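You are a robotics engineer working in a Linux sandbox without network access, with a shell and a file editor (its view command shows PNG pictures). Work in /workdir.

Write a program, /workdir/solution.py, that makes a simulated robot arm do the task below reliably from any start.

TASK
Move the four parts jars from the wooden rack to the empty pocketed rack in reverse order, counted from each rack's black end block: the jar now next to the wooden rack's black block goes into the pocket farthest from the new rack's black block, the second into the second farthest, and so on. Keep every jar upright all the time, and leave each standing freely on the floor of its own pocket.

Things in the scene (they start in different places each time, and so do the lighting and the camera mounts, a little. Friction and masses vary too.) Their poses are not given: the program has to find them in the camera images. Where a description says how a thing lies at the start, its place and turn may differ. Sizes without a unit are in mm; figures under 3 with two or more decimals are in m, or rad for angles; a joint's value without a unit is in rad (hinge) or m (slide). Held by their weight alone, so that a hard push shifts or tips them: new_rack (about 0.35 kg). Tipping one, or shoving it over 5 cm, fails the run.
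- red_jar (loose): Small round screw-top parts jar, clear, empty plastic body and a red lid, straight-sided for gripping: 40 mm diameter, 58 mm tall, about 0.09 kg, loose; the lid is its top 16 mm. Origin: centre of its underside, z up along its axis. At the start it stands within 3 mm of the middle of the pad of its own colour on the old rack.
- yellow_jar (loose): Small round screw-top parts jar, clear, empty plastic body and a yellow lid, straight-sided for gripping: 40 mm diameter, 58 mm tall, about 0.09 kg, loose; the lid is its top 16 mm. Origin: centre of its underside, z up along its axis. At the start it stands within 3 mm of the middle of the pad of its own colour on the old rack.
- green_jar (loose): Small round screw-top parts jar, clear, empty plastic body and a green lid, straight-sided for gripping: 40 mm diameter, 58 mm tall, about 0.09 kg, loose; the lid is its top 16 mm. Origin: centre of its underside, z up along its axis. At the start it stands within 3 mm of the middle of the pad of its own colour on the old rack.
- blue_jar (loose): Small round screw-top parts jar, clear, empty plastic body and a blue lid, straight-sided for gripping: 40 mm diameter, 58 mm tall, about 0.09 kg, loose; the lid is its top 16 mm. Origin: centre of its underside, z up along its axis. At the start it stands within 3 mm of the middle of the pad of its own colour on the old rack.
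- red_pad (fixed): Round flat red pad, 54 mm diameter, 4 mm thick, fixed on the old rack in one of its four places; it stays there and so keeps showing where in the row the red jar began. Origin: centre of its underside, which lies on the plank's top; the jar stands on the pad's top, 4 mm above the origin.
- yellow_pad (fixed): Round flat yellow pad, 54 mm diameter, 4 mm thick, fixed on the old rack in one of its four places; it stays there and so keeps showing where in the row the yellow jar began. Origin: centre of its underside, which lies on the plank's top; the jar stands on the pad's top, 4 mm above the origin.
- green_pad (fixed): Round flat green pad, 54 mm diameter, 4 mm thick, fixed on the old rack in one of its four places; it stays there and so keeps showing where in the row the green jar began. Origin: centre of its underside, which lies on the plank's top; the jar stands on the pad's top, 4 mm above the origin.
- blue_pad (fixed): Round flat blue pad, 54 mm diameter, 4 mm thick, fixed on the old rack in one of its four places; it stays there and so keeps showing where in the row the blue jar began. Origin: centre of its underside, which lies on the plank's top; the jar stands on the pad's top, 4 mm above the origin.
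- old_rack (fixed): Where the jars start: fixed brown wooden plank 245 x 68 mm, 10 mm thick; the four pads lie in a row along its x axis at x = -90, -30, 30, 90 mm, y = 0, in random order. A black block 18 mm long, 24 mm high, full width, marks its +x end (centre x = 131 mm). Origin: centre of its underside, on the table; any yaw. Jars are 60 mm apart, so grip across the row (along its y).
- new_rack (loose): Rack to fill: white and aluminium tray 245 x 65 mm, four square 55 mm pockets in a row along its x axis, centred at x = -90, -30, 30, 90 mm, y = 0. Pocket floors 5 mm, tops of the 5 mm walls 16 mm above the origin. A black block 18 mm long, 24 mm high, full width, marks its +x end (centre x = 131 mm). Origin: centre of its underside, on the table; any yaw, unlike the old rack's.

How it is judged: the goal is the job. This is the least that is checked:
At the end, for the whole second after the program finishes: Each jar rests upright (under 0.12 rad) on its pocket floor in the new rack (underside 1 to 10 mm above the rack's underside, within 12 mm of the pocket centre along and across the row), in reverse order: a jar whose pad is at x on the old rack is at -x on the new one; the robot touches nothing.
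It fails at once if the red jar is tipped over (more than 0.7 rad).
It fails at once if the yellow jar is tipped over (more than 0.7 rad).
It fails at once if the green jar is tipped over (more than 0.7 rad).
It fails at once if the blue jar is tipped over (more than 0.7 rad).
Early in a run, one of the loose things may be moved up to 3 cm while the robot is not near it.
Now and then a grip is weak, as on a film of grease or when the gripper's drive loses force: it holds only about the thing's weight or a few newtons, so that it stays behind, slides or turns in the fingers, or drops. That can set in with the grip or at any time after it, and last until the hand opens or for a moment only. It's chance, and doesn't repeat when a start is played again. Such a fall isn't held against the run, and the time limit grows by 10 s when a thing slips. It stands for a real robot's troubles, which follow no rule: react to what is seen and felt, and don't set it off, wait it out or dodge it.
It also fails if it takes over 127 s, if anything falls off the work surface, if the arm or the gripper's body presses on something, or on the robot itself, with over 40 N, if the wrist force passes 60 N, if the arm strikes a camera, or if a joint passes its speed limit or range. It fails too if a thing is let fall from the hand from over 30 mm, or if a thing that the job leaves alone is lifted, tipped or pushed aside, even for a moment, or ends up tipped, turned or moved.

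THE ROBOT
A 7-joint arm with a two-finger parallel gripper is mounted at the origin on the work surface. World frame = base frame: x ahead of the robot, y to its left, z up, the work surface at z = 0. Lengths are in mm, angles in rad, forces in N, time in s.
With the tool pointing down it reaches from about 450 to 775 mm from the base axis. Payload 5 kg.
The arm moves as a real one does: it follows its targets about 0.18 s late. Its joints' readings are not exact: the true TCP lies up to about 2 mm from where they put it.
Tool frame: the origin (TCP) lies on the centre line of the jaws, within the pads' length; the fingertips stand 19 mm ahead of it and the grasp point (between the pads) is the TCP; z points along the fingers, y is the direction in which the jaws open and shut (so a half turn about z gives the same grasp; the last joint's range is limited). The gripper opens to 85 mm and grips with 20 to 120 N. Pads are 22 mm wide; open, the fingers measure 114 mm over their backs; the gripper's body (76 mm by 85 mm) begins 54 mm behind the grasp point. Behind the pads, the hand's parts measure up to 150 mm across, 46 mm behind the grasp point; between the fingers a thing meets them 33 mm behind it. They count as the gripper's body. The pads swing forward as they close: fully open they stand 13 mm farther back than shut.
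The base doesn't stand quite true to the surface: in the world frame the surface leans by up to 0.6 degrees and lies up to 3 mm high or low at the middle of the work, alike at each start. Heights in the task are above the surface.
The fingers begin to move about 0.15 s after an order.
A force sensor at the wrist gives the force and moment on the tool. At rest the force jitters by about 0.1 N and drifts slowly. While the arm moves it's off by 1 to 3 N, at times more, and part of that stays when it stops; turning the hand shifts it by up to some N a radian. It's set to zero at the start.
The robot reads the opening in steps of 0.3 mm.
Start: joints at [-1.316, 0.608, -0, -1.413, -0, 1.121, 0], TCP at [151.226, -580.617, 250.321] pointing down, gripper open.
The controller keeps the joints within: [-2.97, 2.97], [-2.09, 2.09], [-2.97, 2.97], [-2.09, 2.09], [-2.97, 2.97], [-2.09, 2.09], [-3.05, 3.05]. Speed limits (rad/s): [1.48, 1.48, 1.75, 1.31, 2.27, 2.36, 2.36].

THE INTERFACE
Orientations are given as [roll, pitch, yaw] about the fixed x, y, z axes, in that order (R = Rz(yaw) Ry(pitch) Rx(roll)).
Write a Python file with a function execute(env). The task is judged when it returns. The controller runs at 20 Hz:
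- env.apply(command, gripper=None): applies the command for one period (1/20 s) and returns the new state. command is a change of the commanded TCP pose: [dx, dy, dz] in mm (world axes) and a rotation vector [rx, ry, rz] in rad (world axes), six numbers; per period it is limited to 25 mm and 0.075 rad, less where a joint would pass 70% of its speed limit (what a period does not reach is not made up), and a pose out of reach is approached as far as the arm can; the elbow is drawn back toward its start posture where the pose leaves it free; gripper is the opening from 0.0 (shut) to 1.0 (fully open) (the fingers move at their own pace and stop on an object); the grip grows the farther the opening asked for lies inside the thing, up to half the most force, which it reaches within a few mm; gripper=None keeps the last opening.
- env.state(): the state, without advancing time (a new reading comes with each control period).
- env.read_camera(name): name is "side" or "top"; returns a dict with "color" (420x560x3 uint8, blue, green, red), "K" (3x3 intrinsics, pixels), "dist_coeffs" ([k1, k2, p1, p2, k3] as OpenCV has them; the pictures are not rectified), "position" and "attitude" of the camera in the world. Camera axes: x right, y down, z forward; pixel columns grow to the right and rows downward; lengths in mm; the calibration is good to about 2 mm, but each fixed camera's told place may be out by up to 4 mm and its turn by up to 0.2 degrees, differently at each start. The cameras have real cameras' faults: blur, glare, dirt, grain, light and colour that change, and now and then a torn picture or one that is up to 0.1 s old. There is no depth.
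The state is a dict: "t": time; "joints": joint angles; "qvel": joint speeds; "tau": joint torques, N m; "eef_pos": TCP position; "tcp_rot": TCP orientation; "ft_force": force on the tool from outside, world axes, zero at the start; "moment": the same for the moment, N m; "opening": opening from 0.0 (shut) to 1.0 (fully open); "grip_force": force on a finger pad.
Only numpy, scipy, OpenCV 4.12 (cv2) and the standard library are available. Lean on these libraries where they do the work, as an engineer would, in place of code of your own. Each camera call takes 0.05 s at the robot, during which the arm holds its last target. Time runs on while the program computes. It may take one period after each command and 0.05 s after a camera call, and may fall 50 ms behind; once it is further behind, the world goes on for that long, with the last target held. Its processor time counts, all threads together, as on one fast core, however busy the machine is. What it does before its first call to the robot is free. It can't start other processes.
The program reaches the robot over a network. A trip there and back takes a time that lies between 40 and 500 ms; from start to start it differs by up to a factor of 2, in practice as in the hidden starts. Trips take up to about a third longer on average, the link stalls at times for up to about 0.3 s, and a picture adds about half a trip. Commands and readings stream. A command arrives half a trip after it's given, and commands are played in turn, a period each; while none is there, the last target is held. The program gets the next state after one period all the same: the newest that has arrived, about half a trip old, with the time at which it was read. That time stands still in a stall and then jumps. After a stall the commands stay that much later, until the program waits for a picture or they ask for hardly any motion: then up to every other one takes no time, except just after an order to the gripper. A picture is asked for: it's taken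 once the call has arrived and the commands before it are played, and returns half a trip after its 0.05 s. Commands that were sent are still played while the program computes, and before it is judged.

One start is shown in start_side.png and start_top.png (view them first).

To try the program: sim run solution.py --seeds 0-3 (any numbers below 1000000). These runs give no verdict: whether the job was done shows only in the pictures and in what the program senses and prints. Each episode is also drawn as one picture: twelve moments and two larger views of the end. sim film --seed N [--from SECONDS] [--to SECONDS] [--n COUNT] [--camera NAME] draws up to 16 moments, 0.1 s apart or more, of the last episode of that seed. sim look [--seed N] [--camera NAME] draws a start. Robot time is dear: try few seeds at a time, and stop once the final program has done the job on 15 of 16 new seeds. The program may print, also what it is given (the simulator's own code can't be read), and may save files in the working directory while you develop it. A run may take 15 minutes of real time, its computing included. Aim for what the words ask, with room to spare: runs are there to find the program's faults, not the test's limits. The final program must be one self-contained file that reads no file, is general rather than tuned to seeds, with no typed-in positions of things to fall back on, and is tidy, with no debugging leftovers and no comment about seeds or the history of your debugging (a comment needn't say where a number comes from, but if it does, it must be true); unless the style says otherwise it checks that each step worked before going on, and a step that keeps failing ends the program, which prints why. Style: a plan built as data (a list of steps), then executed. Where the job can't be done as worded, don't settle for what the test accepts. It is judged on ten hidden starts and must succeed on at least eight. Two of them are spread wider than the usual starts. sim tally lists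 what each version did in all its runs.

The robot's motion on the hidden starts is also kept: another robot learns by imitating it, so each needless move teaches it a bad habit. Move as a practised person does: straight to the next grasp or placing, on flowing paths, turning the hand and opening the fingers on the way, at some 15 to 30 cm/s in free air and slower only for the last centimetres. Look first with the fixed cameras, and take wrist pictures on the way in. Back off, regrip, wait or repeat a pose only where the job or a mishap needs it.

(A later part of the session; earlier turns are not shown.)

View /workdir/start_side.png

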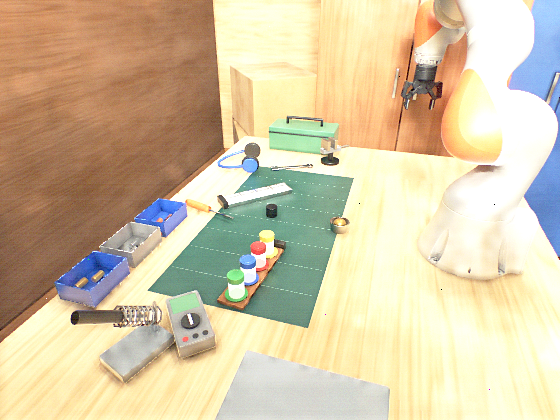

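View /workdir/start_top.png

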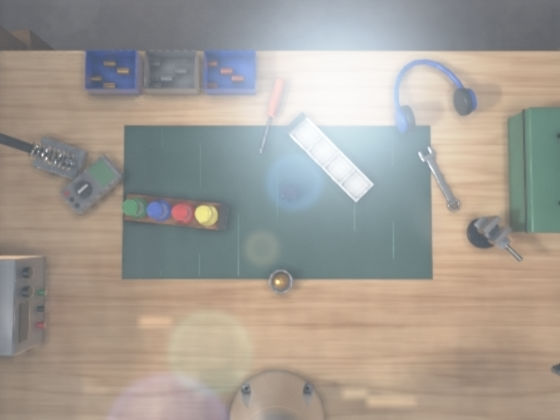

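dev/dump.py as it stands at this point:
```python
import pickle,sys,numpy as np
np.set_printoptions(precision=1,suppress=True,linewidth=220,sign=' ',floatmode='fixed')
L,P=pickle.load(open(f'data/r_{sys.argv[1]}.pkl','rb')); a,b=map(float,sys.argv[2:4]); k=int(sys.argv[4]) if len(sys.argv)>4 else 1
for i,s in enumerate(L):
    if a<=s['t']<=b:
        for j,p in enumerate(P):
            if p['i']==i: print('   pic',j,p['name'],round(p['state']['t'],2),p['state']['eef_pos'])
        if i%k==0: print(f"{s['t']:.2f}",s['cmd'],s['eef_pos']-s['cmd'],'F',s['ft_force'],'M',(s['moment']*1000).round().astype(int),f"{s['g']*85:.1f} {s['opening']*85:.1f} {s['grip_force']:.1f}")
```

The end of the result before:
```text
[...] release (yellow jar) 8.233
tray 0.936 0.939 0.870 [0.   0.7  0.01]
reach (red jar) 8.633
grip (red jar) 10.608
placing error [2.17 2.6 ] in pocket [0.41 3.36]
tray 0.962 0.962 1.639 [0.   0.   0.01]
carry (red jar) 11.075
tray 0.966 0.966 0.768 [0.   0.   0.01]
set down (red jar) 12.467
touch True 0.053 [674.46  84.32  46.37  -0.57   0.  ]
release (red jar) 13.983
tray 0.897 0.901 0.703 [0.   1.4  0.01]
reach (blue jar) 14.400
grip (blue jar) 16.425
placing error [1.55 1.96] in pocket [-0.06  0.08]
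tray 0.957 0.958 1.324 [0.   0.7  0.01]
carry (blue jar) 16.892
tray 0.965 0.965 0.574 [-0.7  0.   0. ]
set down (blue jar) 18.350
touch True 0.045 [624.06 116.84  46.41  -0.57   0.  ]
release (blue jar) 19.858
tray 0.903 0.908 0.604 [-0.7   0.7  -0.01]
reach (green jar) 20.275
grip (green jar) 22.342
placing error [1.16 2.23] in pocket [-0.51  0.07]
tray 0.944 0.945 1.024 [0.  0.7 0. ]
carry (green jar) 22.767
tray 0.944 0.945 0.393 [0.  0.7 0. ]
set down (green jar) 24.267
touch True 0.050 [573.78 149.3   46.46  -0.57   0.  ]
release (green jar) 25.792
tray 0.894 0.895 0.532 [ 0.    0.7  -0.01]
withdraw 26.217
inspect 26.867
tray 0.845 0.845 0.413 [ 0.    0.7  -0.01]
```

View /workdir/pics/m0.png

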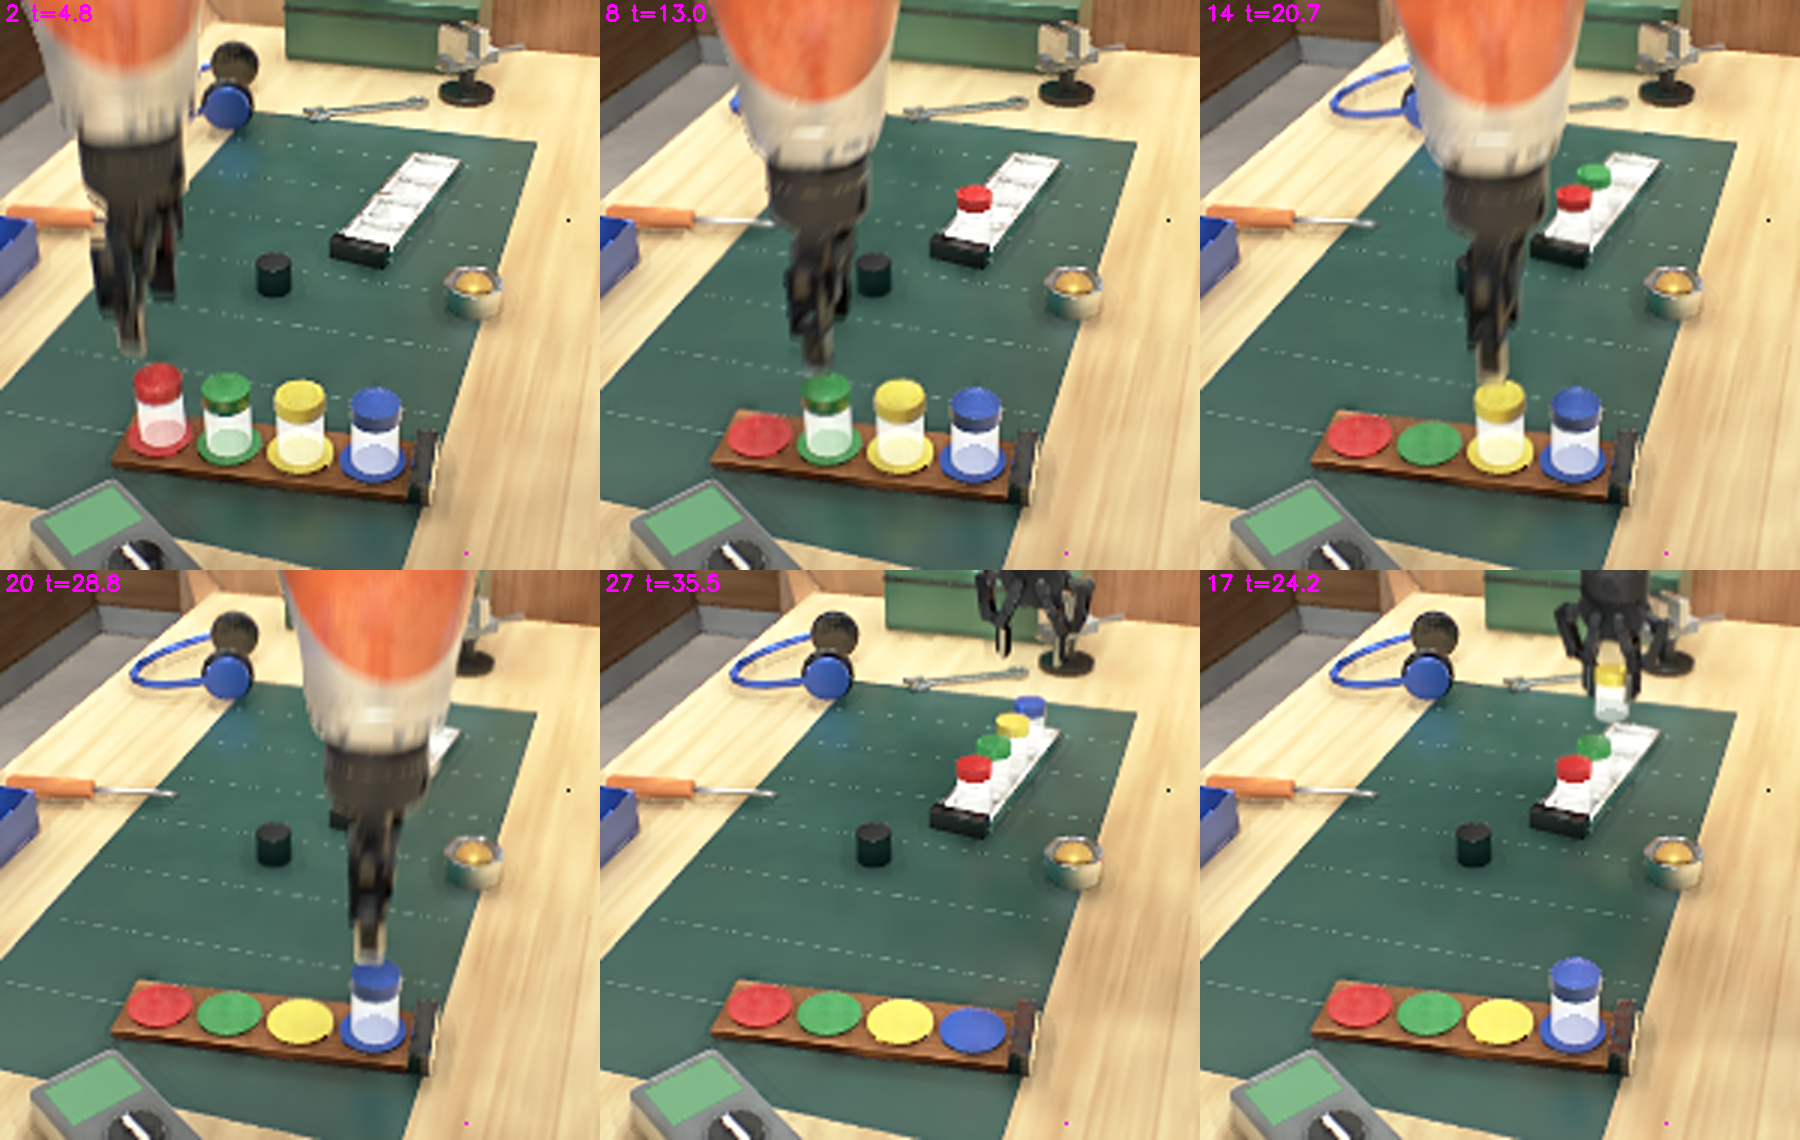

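```bash
cd /workdir; sim film --seed 1 --from 0 --to 4.5 --n 16 --camera top;  sim film --seed 0 --from 0 --to 4.5 --n 16 --camera top
( cat dev/src.py; sed 's/^def run(/def rec_run(/' dev/rec.py; cat <<'P'
np.set_printoptions(precision=2,suppress=True,linewidth=200)
def trace(*a): pass
def main(env):
    job=Job(env); arm,sc=job.arm,job.scene; jar=sc.jars[1]
    job.reach(jar); job.grip(jar); job.carry(jar)
    for a,d,v in ((0,15,14),(2,15,14),(1,15,14),(3,15,25),(1,15,50),(0,15,25),(0,0,100)):
        off=d*heading(sc.tray[2]+a*np.pi/2); xy=sc.pocket(jar)+off
        t=job.come_down(np.r_[xy,20,arm.pose[3:]],lambda z:v+0*z,4); z=arm.pose[2]
        F=[];M=[]
        arm.hold(.1); arm.command(raised(arm.pose,5))
        arm.hold(.3); F=arm.recent('ft_force',12); M=arm.recent('moment',12)*1000
        arm.hold(.3); F=F-arm.recent('ft_force',3).mean(0); M=M-arm.recent('moment',3).mean(0)*1000
        print('off',off,'v',v,'z',round(z,1),'t',arm.state['t'])
        for f,m in zip(F,M):
            if f[2]>3: print('   ',f,m,[np.array([-m[1]-L*f[0],m[0]-L*f[1]])/f[2] for L in (180,200,220)])
        arm.follow(line(arm.pose,np.r_[arm.pose[:2],72,arm.pose[3:]]))
    arm.look()
def execute(env): rec_run(env,main)
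P
) > dev/exp2.py; sim run dev/exp2.py --seeds 2
```

```text
picture: /workdir/pics/part_0_1.png
picture: /workdir/pics/part_1_0.png
seed 2: stopped at 19.55 s: the force at the wrist passed 60 N (19.55 s, 0.36 s of it while the program computed)
  peaks (forces smoothed over 0.04 s; joint_speed as a share of its limit): {'wrist_N': 63.23, 'joint_speed': 0.43}
  printed:
    the new rack has moved by 18 mm
    off [-14.07  -5.21] v 14 z 55.1 t 11.5833
        [ 0.86  2.34 13.71] [458.56  57.03 -21.7 ] [array([-15.51,   2.67]), array([-16.77,  -0.75]), array([-18.03,  -4.17])]
        [ 0.57  3.88 21.71] [869.88 153.09 -40.31] [array([-11.79,   7.94]), array([-12.32,   4.37]), array([-12.85,   0.8 ])]
        [ 2.36  3.53 22.27] [ 723.27 -225.13  -14.4 ] [array([-9.  ,  3.96]), array([-11.13,   0.79]), array([-13.25,  -2.37])]
        [ 2.04  3.02 20.41] [622.63 -80.36 -12.39] [array([-14.08,   3.89]), array([-16.08,   0.94]), array([-18.08,  -2.02])]
        [1.96 1.19 8.53] [ 239.16 -247.19   -4.35] [array([-12.3,   3. ]), array([-16.89,   0.21]), array([-21.48,  -2.57])]
    off [14.07  5.21] v 14 z 54.9 t 14.5833
        [-4.47 -0.01 21.1 ] [162.55 892.56  25.67] [array([-4.14,  7.79]), array([0.1, 7.8]), array([4.35, 7.81])]
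        [-4.84 -0.36 26.75] [ 122.19 1003.21   17.47] [array([-4.96,  6.98]), array([-1.34,  7.25]), array([2.27, 7.52])]
        [-4.85 -0.69 27.09] [  22.61 1064.4    21.47] [array([-7.06,  5.4 ]), array([-3.48,  5.91]), array([0.1 , 6.42])]
        [-4.51 -0.75 23.64] [ 47.31 936.64  12.81] [array([-5.26,  7.68]), array([-1.44,  8.31]), array([2.38, 8.94])]
        [-0.19 -0.83  7.56] [-138.93   40.68   -6.24] [array([-0.9 ,  1.41]), array([-0.4,  3.6]), array([0.1, 5.8])]
    off [  5.21 -14.07] v 14 z 54.0 t 17.5833
        [-2.71  0.58  9.62] [130.03 340.42 -19.06] [array([15.3 ,  2.76]), array([20.94,  1.56]), array([26.57,  0.37])]
        [-4.42  3.75 24.26] [621.28 932.82 -54.  ] [array([-5.64, -2.18]), array([-1.99, -5.27]), array([ 1.65, -8.36])]
        [-6.1   5.27 32.4 ] [1028.86 1208.6   -53.04] [array([-3.41,  2.48]), array([ 0.35, -0.77]), array([ 4.12, -4.03])]
        [-6.49  4.6  31.16] [ 734.6  1292.37  -64.39] [array([-4.01, -3.02]), array([ 0.16, -5.97]), array([ 4.32, -8.93])]
        [-3.62  2.93 16.23] [523.03 728.75 -30.17] [array([-4.71, -0.24]), array([-0.25, -3.84]), array([ 4.22, -7.45])]
        [-0.29  1.13  5.17] [286.05  58.66   7.68] [array([-1.27, 15.99]), array([-0.15, 11.62]), array([0.97, 7.25])]
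    REC 99006
seed 2 drawn, picture: /workdir/pics/film_8_2.png
1 run
```

```bash
cd /workdir; python3 dev/dump.py 99006 10.7 11.6;echo;  python3 dev/dump.py 99006 13.7 14.6; echo; python3 dev/dump.py 99006 16.7 17.5; echo; python3 dev/dump.py 99006 19.1 20
```

View /workdir/pics/part_0_1.png

View /workdir/pics/film_8_2.png

```text
10.73 [ 575.6 -180.6   52.2] [-0.0  0.0  3.2] F [ 0.1  0.4 -1.2] M [ 10   1   3] 39.2 39.4 13.3
10.78 [ 575.6 -180.6   51.5] [ 0.0  0.0  3.2] F [  0.7   2.2  12.6] M [462  51 -28] 39.2 39.4 14.4
10.83 [ 575.6 -180.6   55.1] [ 0.3  0.1 -0.6] F [  0.4   3.8  20.6] M [873 147 -46] 39.2 39.4 15.1
10.88 [ 575.6 -180.6   55.1] [ 0.6  0.1 -1.1] F [  2.2   3.4  21.1] M [ 727 -231  -21] 39.2 39.4 15.3
10.93 [ 575.6 -180.6   55.1] [ 0.8  0.1 -1.2] F [  1.9   2.9  19.3] M [626 -86 -19] 39.2 39.4 15.3
10.98 [ 575.6 -180.6   60.1] [ 0.6  0.1 -5.9] F [ 1.8  1.1  7.4] M [ 242 -253  -10] 39.2 39.4 14.2
11.03 [ 575.6 -180.6   60.1] [ 0.3  0.0 -5.7] F [ 0.2 -0.5 -0.8] M [  4 -30   0] 39.2 39.4 13.5
11.08 [ 575.6 -180.6   60.1] [-0.0  0.0 -5.1] F [-0.3 -0.1 -1.7] M [  0  14   1] 39.2 39.4 13.5
11.13 [ 575.6 -180.6   60.1] [-0.1  0.0 -3.7] F [-0.3  0.4 -0.9] M [-1 -4 -1] 39.2 39.4 13.5
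11.18 [ 575.6 -180.6   60.1] [-0.0 -0.0 -2.4] F [ 0.1  0.1 -0.8] M [11  0 -2] 39.2 39.4 13.5
11.23 [ 575.6 -180.6   60.1] [-0.0 -0.0 -1.5] F [-0.4  0.1 -0.8] M [ 0 -7  3] 39.2 39.4 13.5
11.28 [ 575.6 -180.6   60.1] [-0.0 -0.0 -0.9] F [-0.5  0.5 -0.4] M [-6 -3  1] 39.2 39.4 13.5
11.33 [ 575.6 -180.6   60.1] [-0.0 -0.0 -0.6] F [-0.4  0.0 -1.1] M [ 6 -3  0] 39.2 39.4 13.5
11.38 [ 575.6 -180.6   60.1] [-0.0  0.0 -0.4] F [-0.2 -0.2 -1.1] M [ 0 -4 -4] 39.2 39.4 13.5
11.43 [ 575.6 -180.6   60.1] [-0.0  0.0 -0.2] F [-0.2  0.3 -0.9] M [ 0 -8 -4] 39.2 39.4 13.5
11.48 [ 575.6 -180.6   60.1] [-0.0  0.0 -0.2] F [-0.2 -0.0 -1.0] M [ 5 -9 -5] 39.2 39.4 13.5
11.53 [ 575.6 -180.6   60.1] [-0.0  0.0 -0.1] F [-0.2 -0.1 -1.1] M [ -2  -1 -12] 39.2 39.4 13.5
11.58 [ 575.6 -180.6   60.1] [-0.0  0.0 -0.1] F [-0.1 -0.2 -1.3] M [ 6 -7 -2] 39.2 39.4 13.5

13.73 [ 603.8 -170.2   51.9] [-0.0  0.0  3.2] F [-0.0  0.2 -1.3] M [ 6  6  1] 39.2 39.4 13.5
13.78 [ 603.8 -170.2   51.2] [ 0.0 -0.1  3.4] F [-4.6  0.3 19.8] M [ 165  891   25] 39.2 39.4 15.2
13.83 [ 603.8 -170.2   54.9] [ 0.2 -0.1 -0.6] F [-4.9 -0.0 25.4] M [  125  1001    17] 39.2 39.4 15.7
13.88 [ 603.8 -170.2   54.9] [ 0.3 -0.2 -1.1] F [-5.0 -0.4 25.8] M [   25  1062    21] 39.2 39.4 15.8
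13.93 [ 603.8 -170.2   54.9] [ 0.2 -0.3 -1.3] F [-4.6 -0.4 22.3] M [  50  935   12] 39.2 39.4 15.7
13.98 [ 603.8 -170.2   59.9] [ 0.3 -0.2 -6.0] F [-0.3 -0.5  6.3] M [-136   39   -7] 39.2 39.4 14.3
14.03 [ 603.8 -170.2   59.9] [ 0.2 -0.1 -5.8] F [ 0.3 -0.0 -1.5] M [  1 -22   0] 39.2 39.4 13.7
14.08 [ 603.8 -170.2   59.9] [-0.1  0.0 -5.1] F [ 0.1  0.3 -2.2] M [  8  18   2] 39.2 39.4 13.7
14.13 [ 603.8 -170.2   59.9] [-0.1  0.0 -3.7] F [ 0.4  0.5 -0.6] M [ 0 -1  1] 39.2 39.4 13.7
14.18 [ 603.8 -170.2   59.9] [-0.0  0.0 -2.4] F [ 0.3  0.1 -0.6] M [ 2  4  9] 39.2 39.4 13.7
14.23 [ 603.8 -170.2   59.9] [-0.0 -0.0 -1.5] F [-0.1  0.4 -1.1] M [ 7 -1  5] 39.2 39.4 13.7
14.28 [ 603.8 -170.2   59.9] [ 0.0 -0.0 -0.9] F [-0.1  0.3 -1.4] M [ 4 -4 -2] 39.2 39.4 13.7
14.33 [ 603.8 -170.2   59.9] [-0.0 -0.0 -0.6] F [ 0.0  0.7 -1.2] M [ 4 -3  4] 39.2 39.4 13.7
14.38 [ 603.8 -170.2   59.9] [-0.0 -0.0 -0.4] F [ 0.0  0.2 -1.2] M [-1 -1  1] 39.2 39.4 13.7
14.43 [ 603.8 -170.2   59.9] [-0.0  0.0 -0.2] F [-0.1  0.2 -1.4] M [ 4  0 -8] 39.2 39.4 13.7
14.48 [ 603.8 -170.2   59.9] [-0.0  0.0 -0.2] F [-0.1  0.3 -1.1] M [ 5 -2  2] 39.2 39.4 13.7
14.53 [ 603.8 -170.2   59.9] [-0.0  0.0 -0.1] F [-0.1  0.3 -1.4] M [ 3 -3 -1] 39.2 39.4 13.7
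14.58 [ 603.8 -170.2   59.9] [-0.0  0.0 -0.1] F [-0.1  0.4 -1.3] M [ 1 -1 -2] 39.2 39.4 13.7

16.73 [ 594.9 -189.5   51.2] [-0.0  0.0  3.2] F [-0.3 -0.3 -1.1] M [ 8 -4  6] 39.2 39.4 13.7
16.78 [ 594.9 -189.5   50.5] [-0.0  0.0  3.2] F [-2.8  0.7  8.1] M [136 342 -20] 39.2 39.4 14.5
16.83 [ 594.9 -189.5   54.0] [ 0.1  0.0 -0.6] F [-4.5  3.9 22.7] M [627 934 -55] 39.2 39.4 15.7
16.88 [ 594.9 -189.5   54.0] [ 0.3  0.1 -1.0] F [-6.2  5.4 30.8] M [1035 1210  -54] 39.2 39.4 17.4
16.93 [ 594.9 -189.5   54.0] [ 0.4  0.1 -1.0] F [-6.5  4.8 29.6] M [ 741 1294  -66] 39.2 39.4 17.4
16.98 [ 594.9 -189.5   59.0] [ 0.3  0.1 -5.7] F [-3.7  3.1 14.7] M [529 730 -31] 39.2 39.4 15.8
17.03 [ 594.9 -189.5   59.0] [ 0.2  0.1 -5.5] F [-0.4  1.3  3.6] M [ 292   60    6] 39.2 39.4 14.7
17.08 [ 594.9 -189.5   59.0] [ 0.0  0.1 -5.0] F [-0.3  0.8 -2.1] M [ 6 17 -4] 39.2 39.4 14.2
17.13 [ 594.9 -189.5   59.0] [-0.1  0.0 -3.6] F [-0.5  0.1 -1.6] M [ 8 -1 -5] 39.2 39.4 14.2
17.18 [ 594.9 -189.5   59.0] [-0.0  0.0 -2.4] F [-0.9 -0.2 -1.1] M [ 3 -1 -5] 39.2 39.4 14.2
17.23 [ 594.9 -189.5   59.0] [-0.0 -0.0 -1.5] F [-0.0  0.6 -1.2] M [ 4 -2  1] 39.2 39.4 14.2
17.28 [ 594.9 -189.5   59.0] [-0.0 -0.0 -0.9] F [-0.1  0.1 -1.0] M [ 4 -4 -1] 39.2 39.4 14.2
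17.33 [ 594.9 -189.5   59.0] [-0.0 -0.0 -0.6] F [-0.3  0.5 -1.2] M [ 4 -1 -6] 39.2 39.4 14.2
17.38 [ 594.9 -189.5   59.0] [-0.0  0.0 -0.4] F [-0.4  0.4 -1.3] M [10 -2 -4] 39.2 39.4 14.2
17.43 [ 594.9 -189.5   59.0] [-0.0  0.0 -0.2] F [-0.3  0.1 -1.4] M [ 6 -3  0] 39.2 39.4 14.2
17.48 [ 594.9 -189.5   59.0] [-0.0  0.0 -0.2] F [-0.0  0.3 -1.7] M [10  3 -3] 39.2 39.4 14.2

19.18 [ 584.5 -161.4   49.7] [-0.1  0.0  6.2] F [-0.2  0.4 -1.5] M [ 5 -4 -3] 39.2 39.4 14.2
19.23 [ 584.5 -161.4   48.4] [-0.1  0.0  6.9] F [ 0.1  0.1 -1.1] M [-4 -3  5] 39.2 39.4 14.2
19.28 [ 584.5 -161.4   47.2] [-0.0  0.0  7.5] F [-0.1  0.2 -0.8] M [-2 -7  2] 39.2 39.4 14.2
19.33 [ 584.5 -161.4   46.0] [-0.0 -0.0  8.0] F [ 0.0  0.1 -0.9] M [ 1 -5  4] 39.2 39.4 14.2
19.38 [ 584.5 -161.4   44.8] [ 0.1 -0.1  8.6] F [-1.5 -2.4 19.8] M [-234  586   38] 39.2 39.4 15.6
19.43 [ 584.5 -161.4   53.7] [ 0.4 -0.4 -0.9] F [-3.6 -3.4 34.7] M [-334 1006   20] 39.2 39.4 19.1
19.48 [ 584.5 -161.4   53.7] [ 0.8 -0.6 -1.5] F [-6.8 -3.1 48.3] M [-336 1345   12] 39.2 39.4 26.3
```

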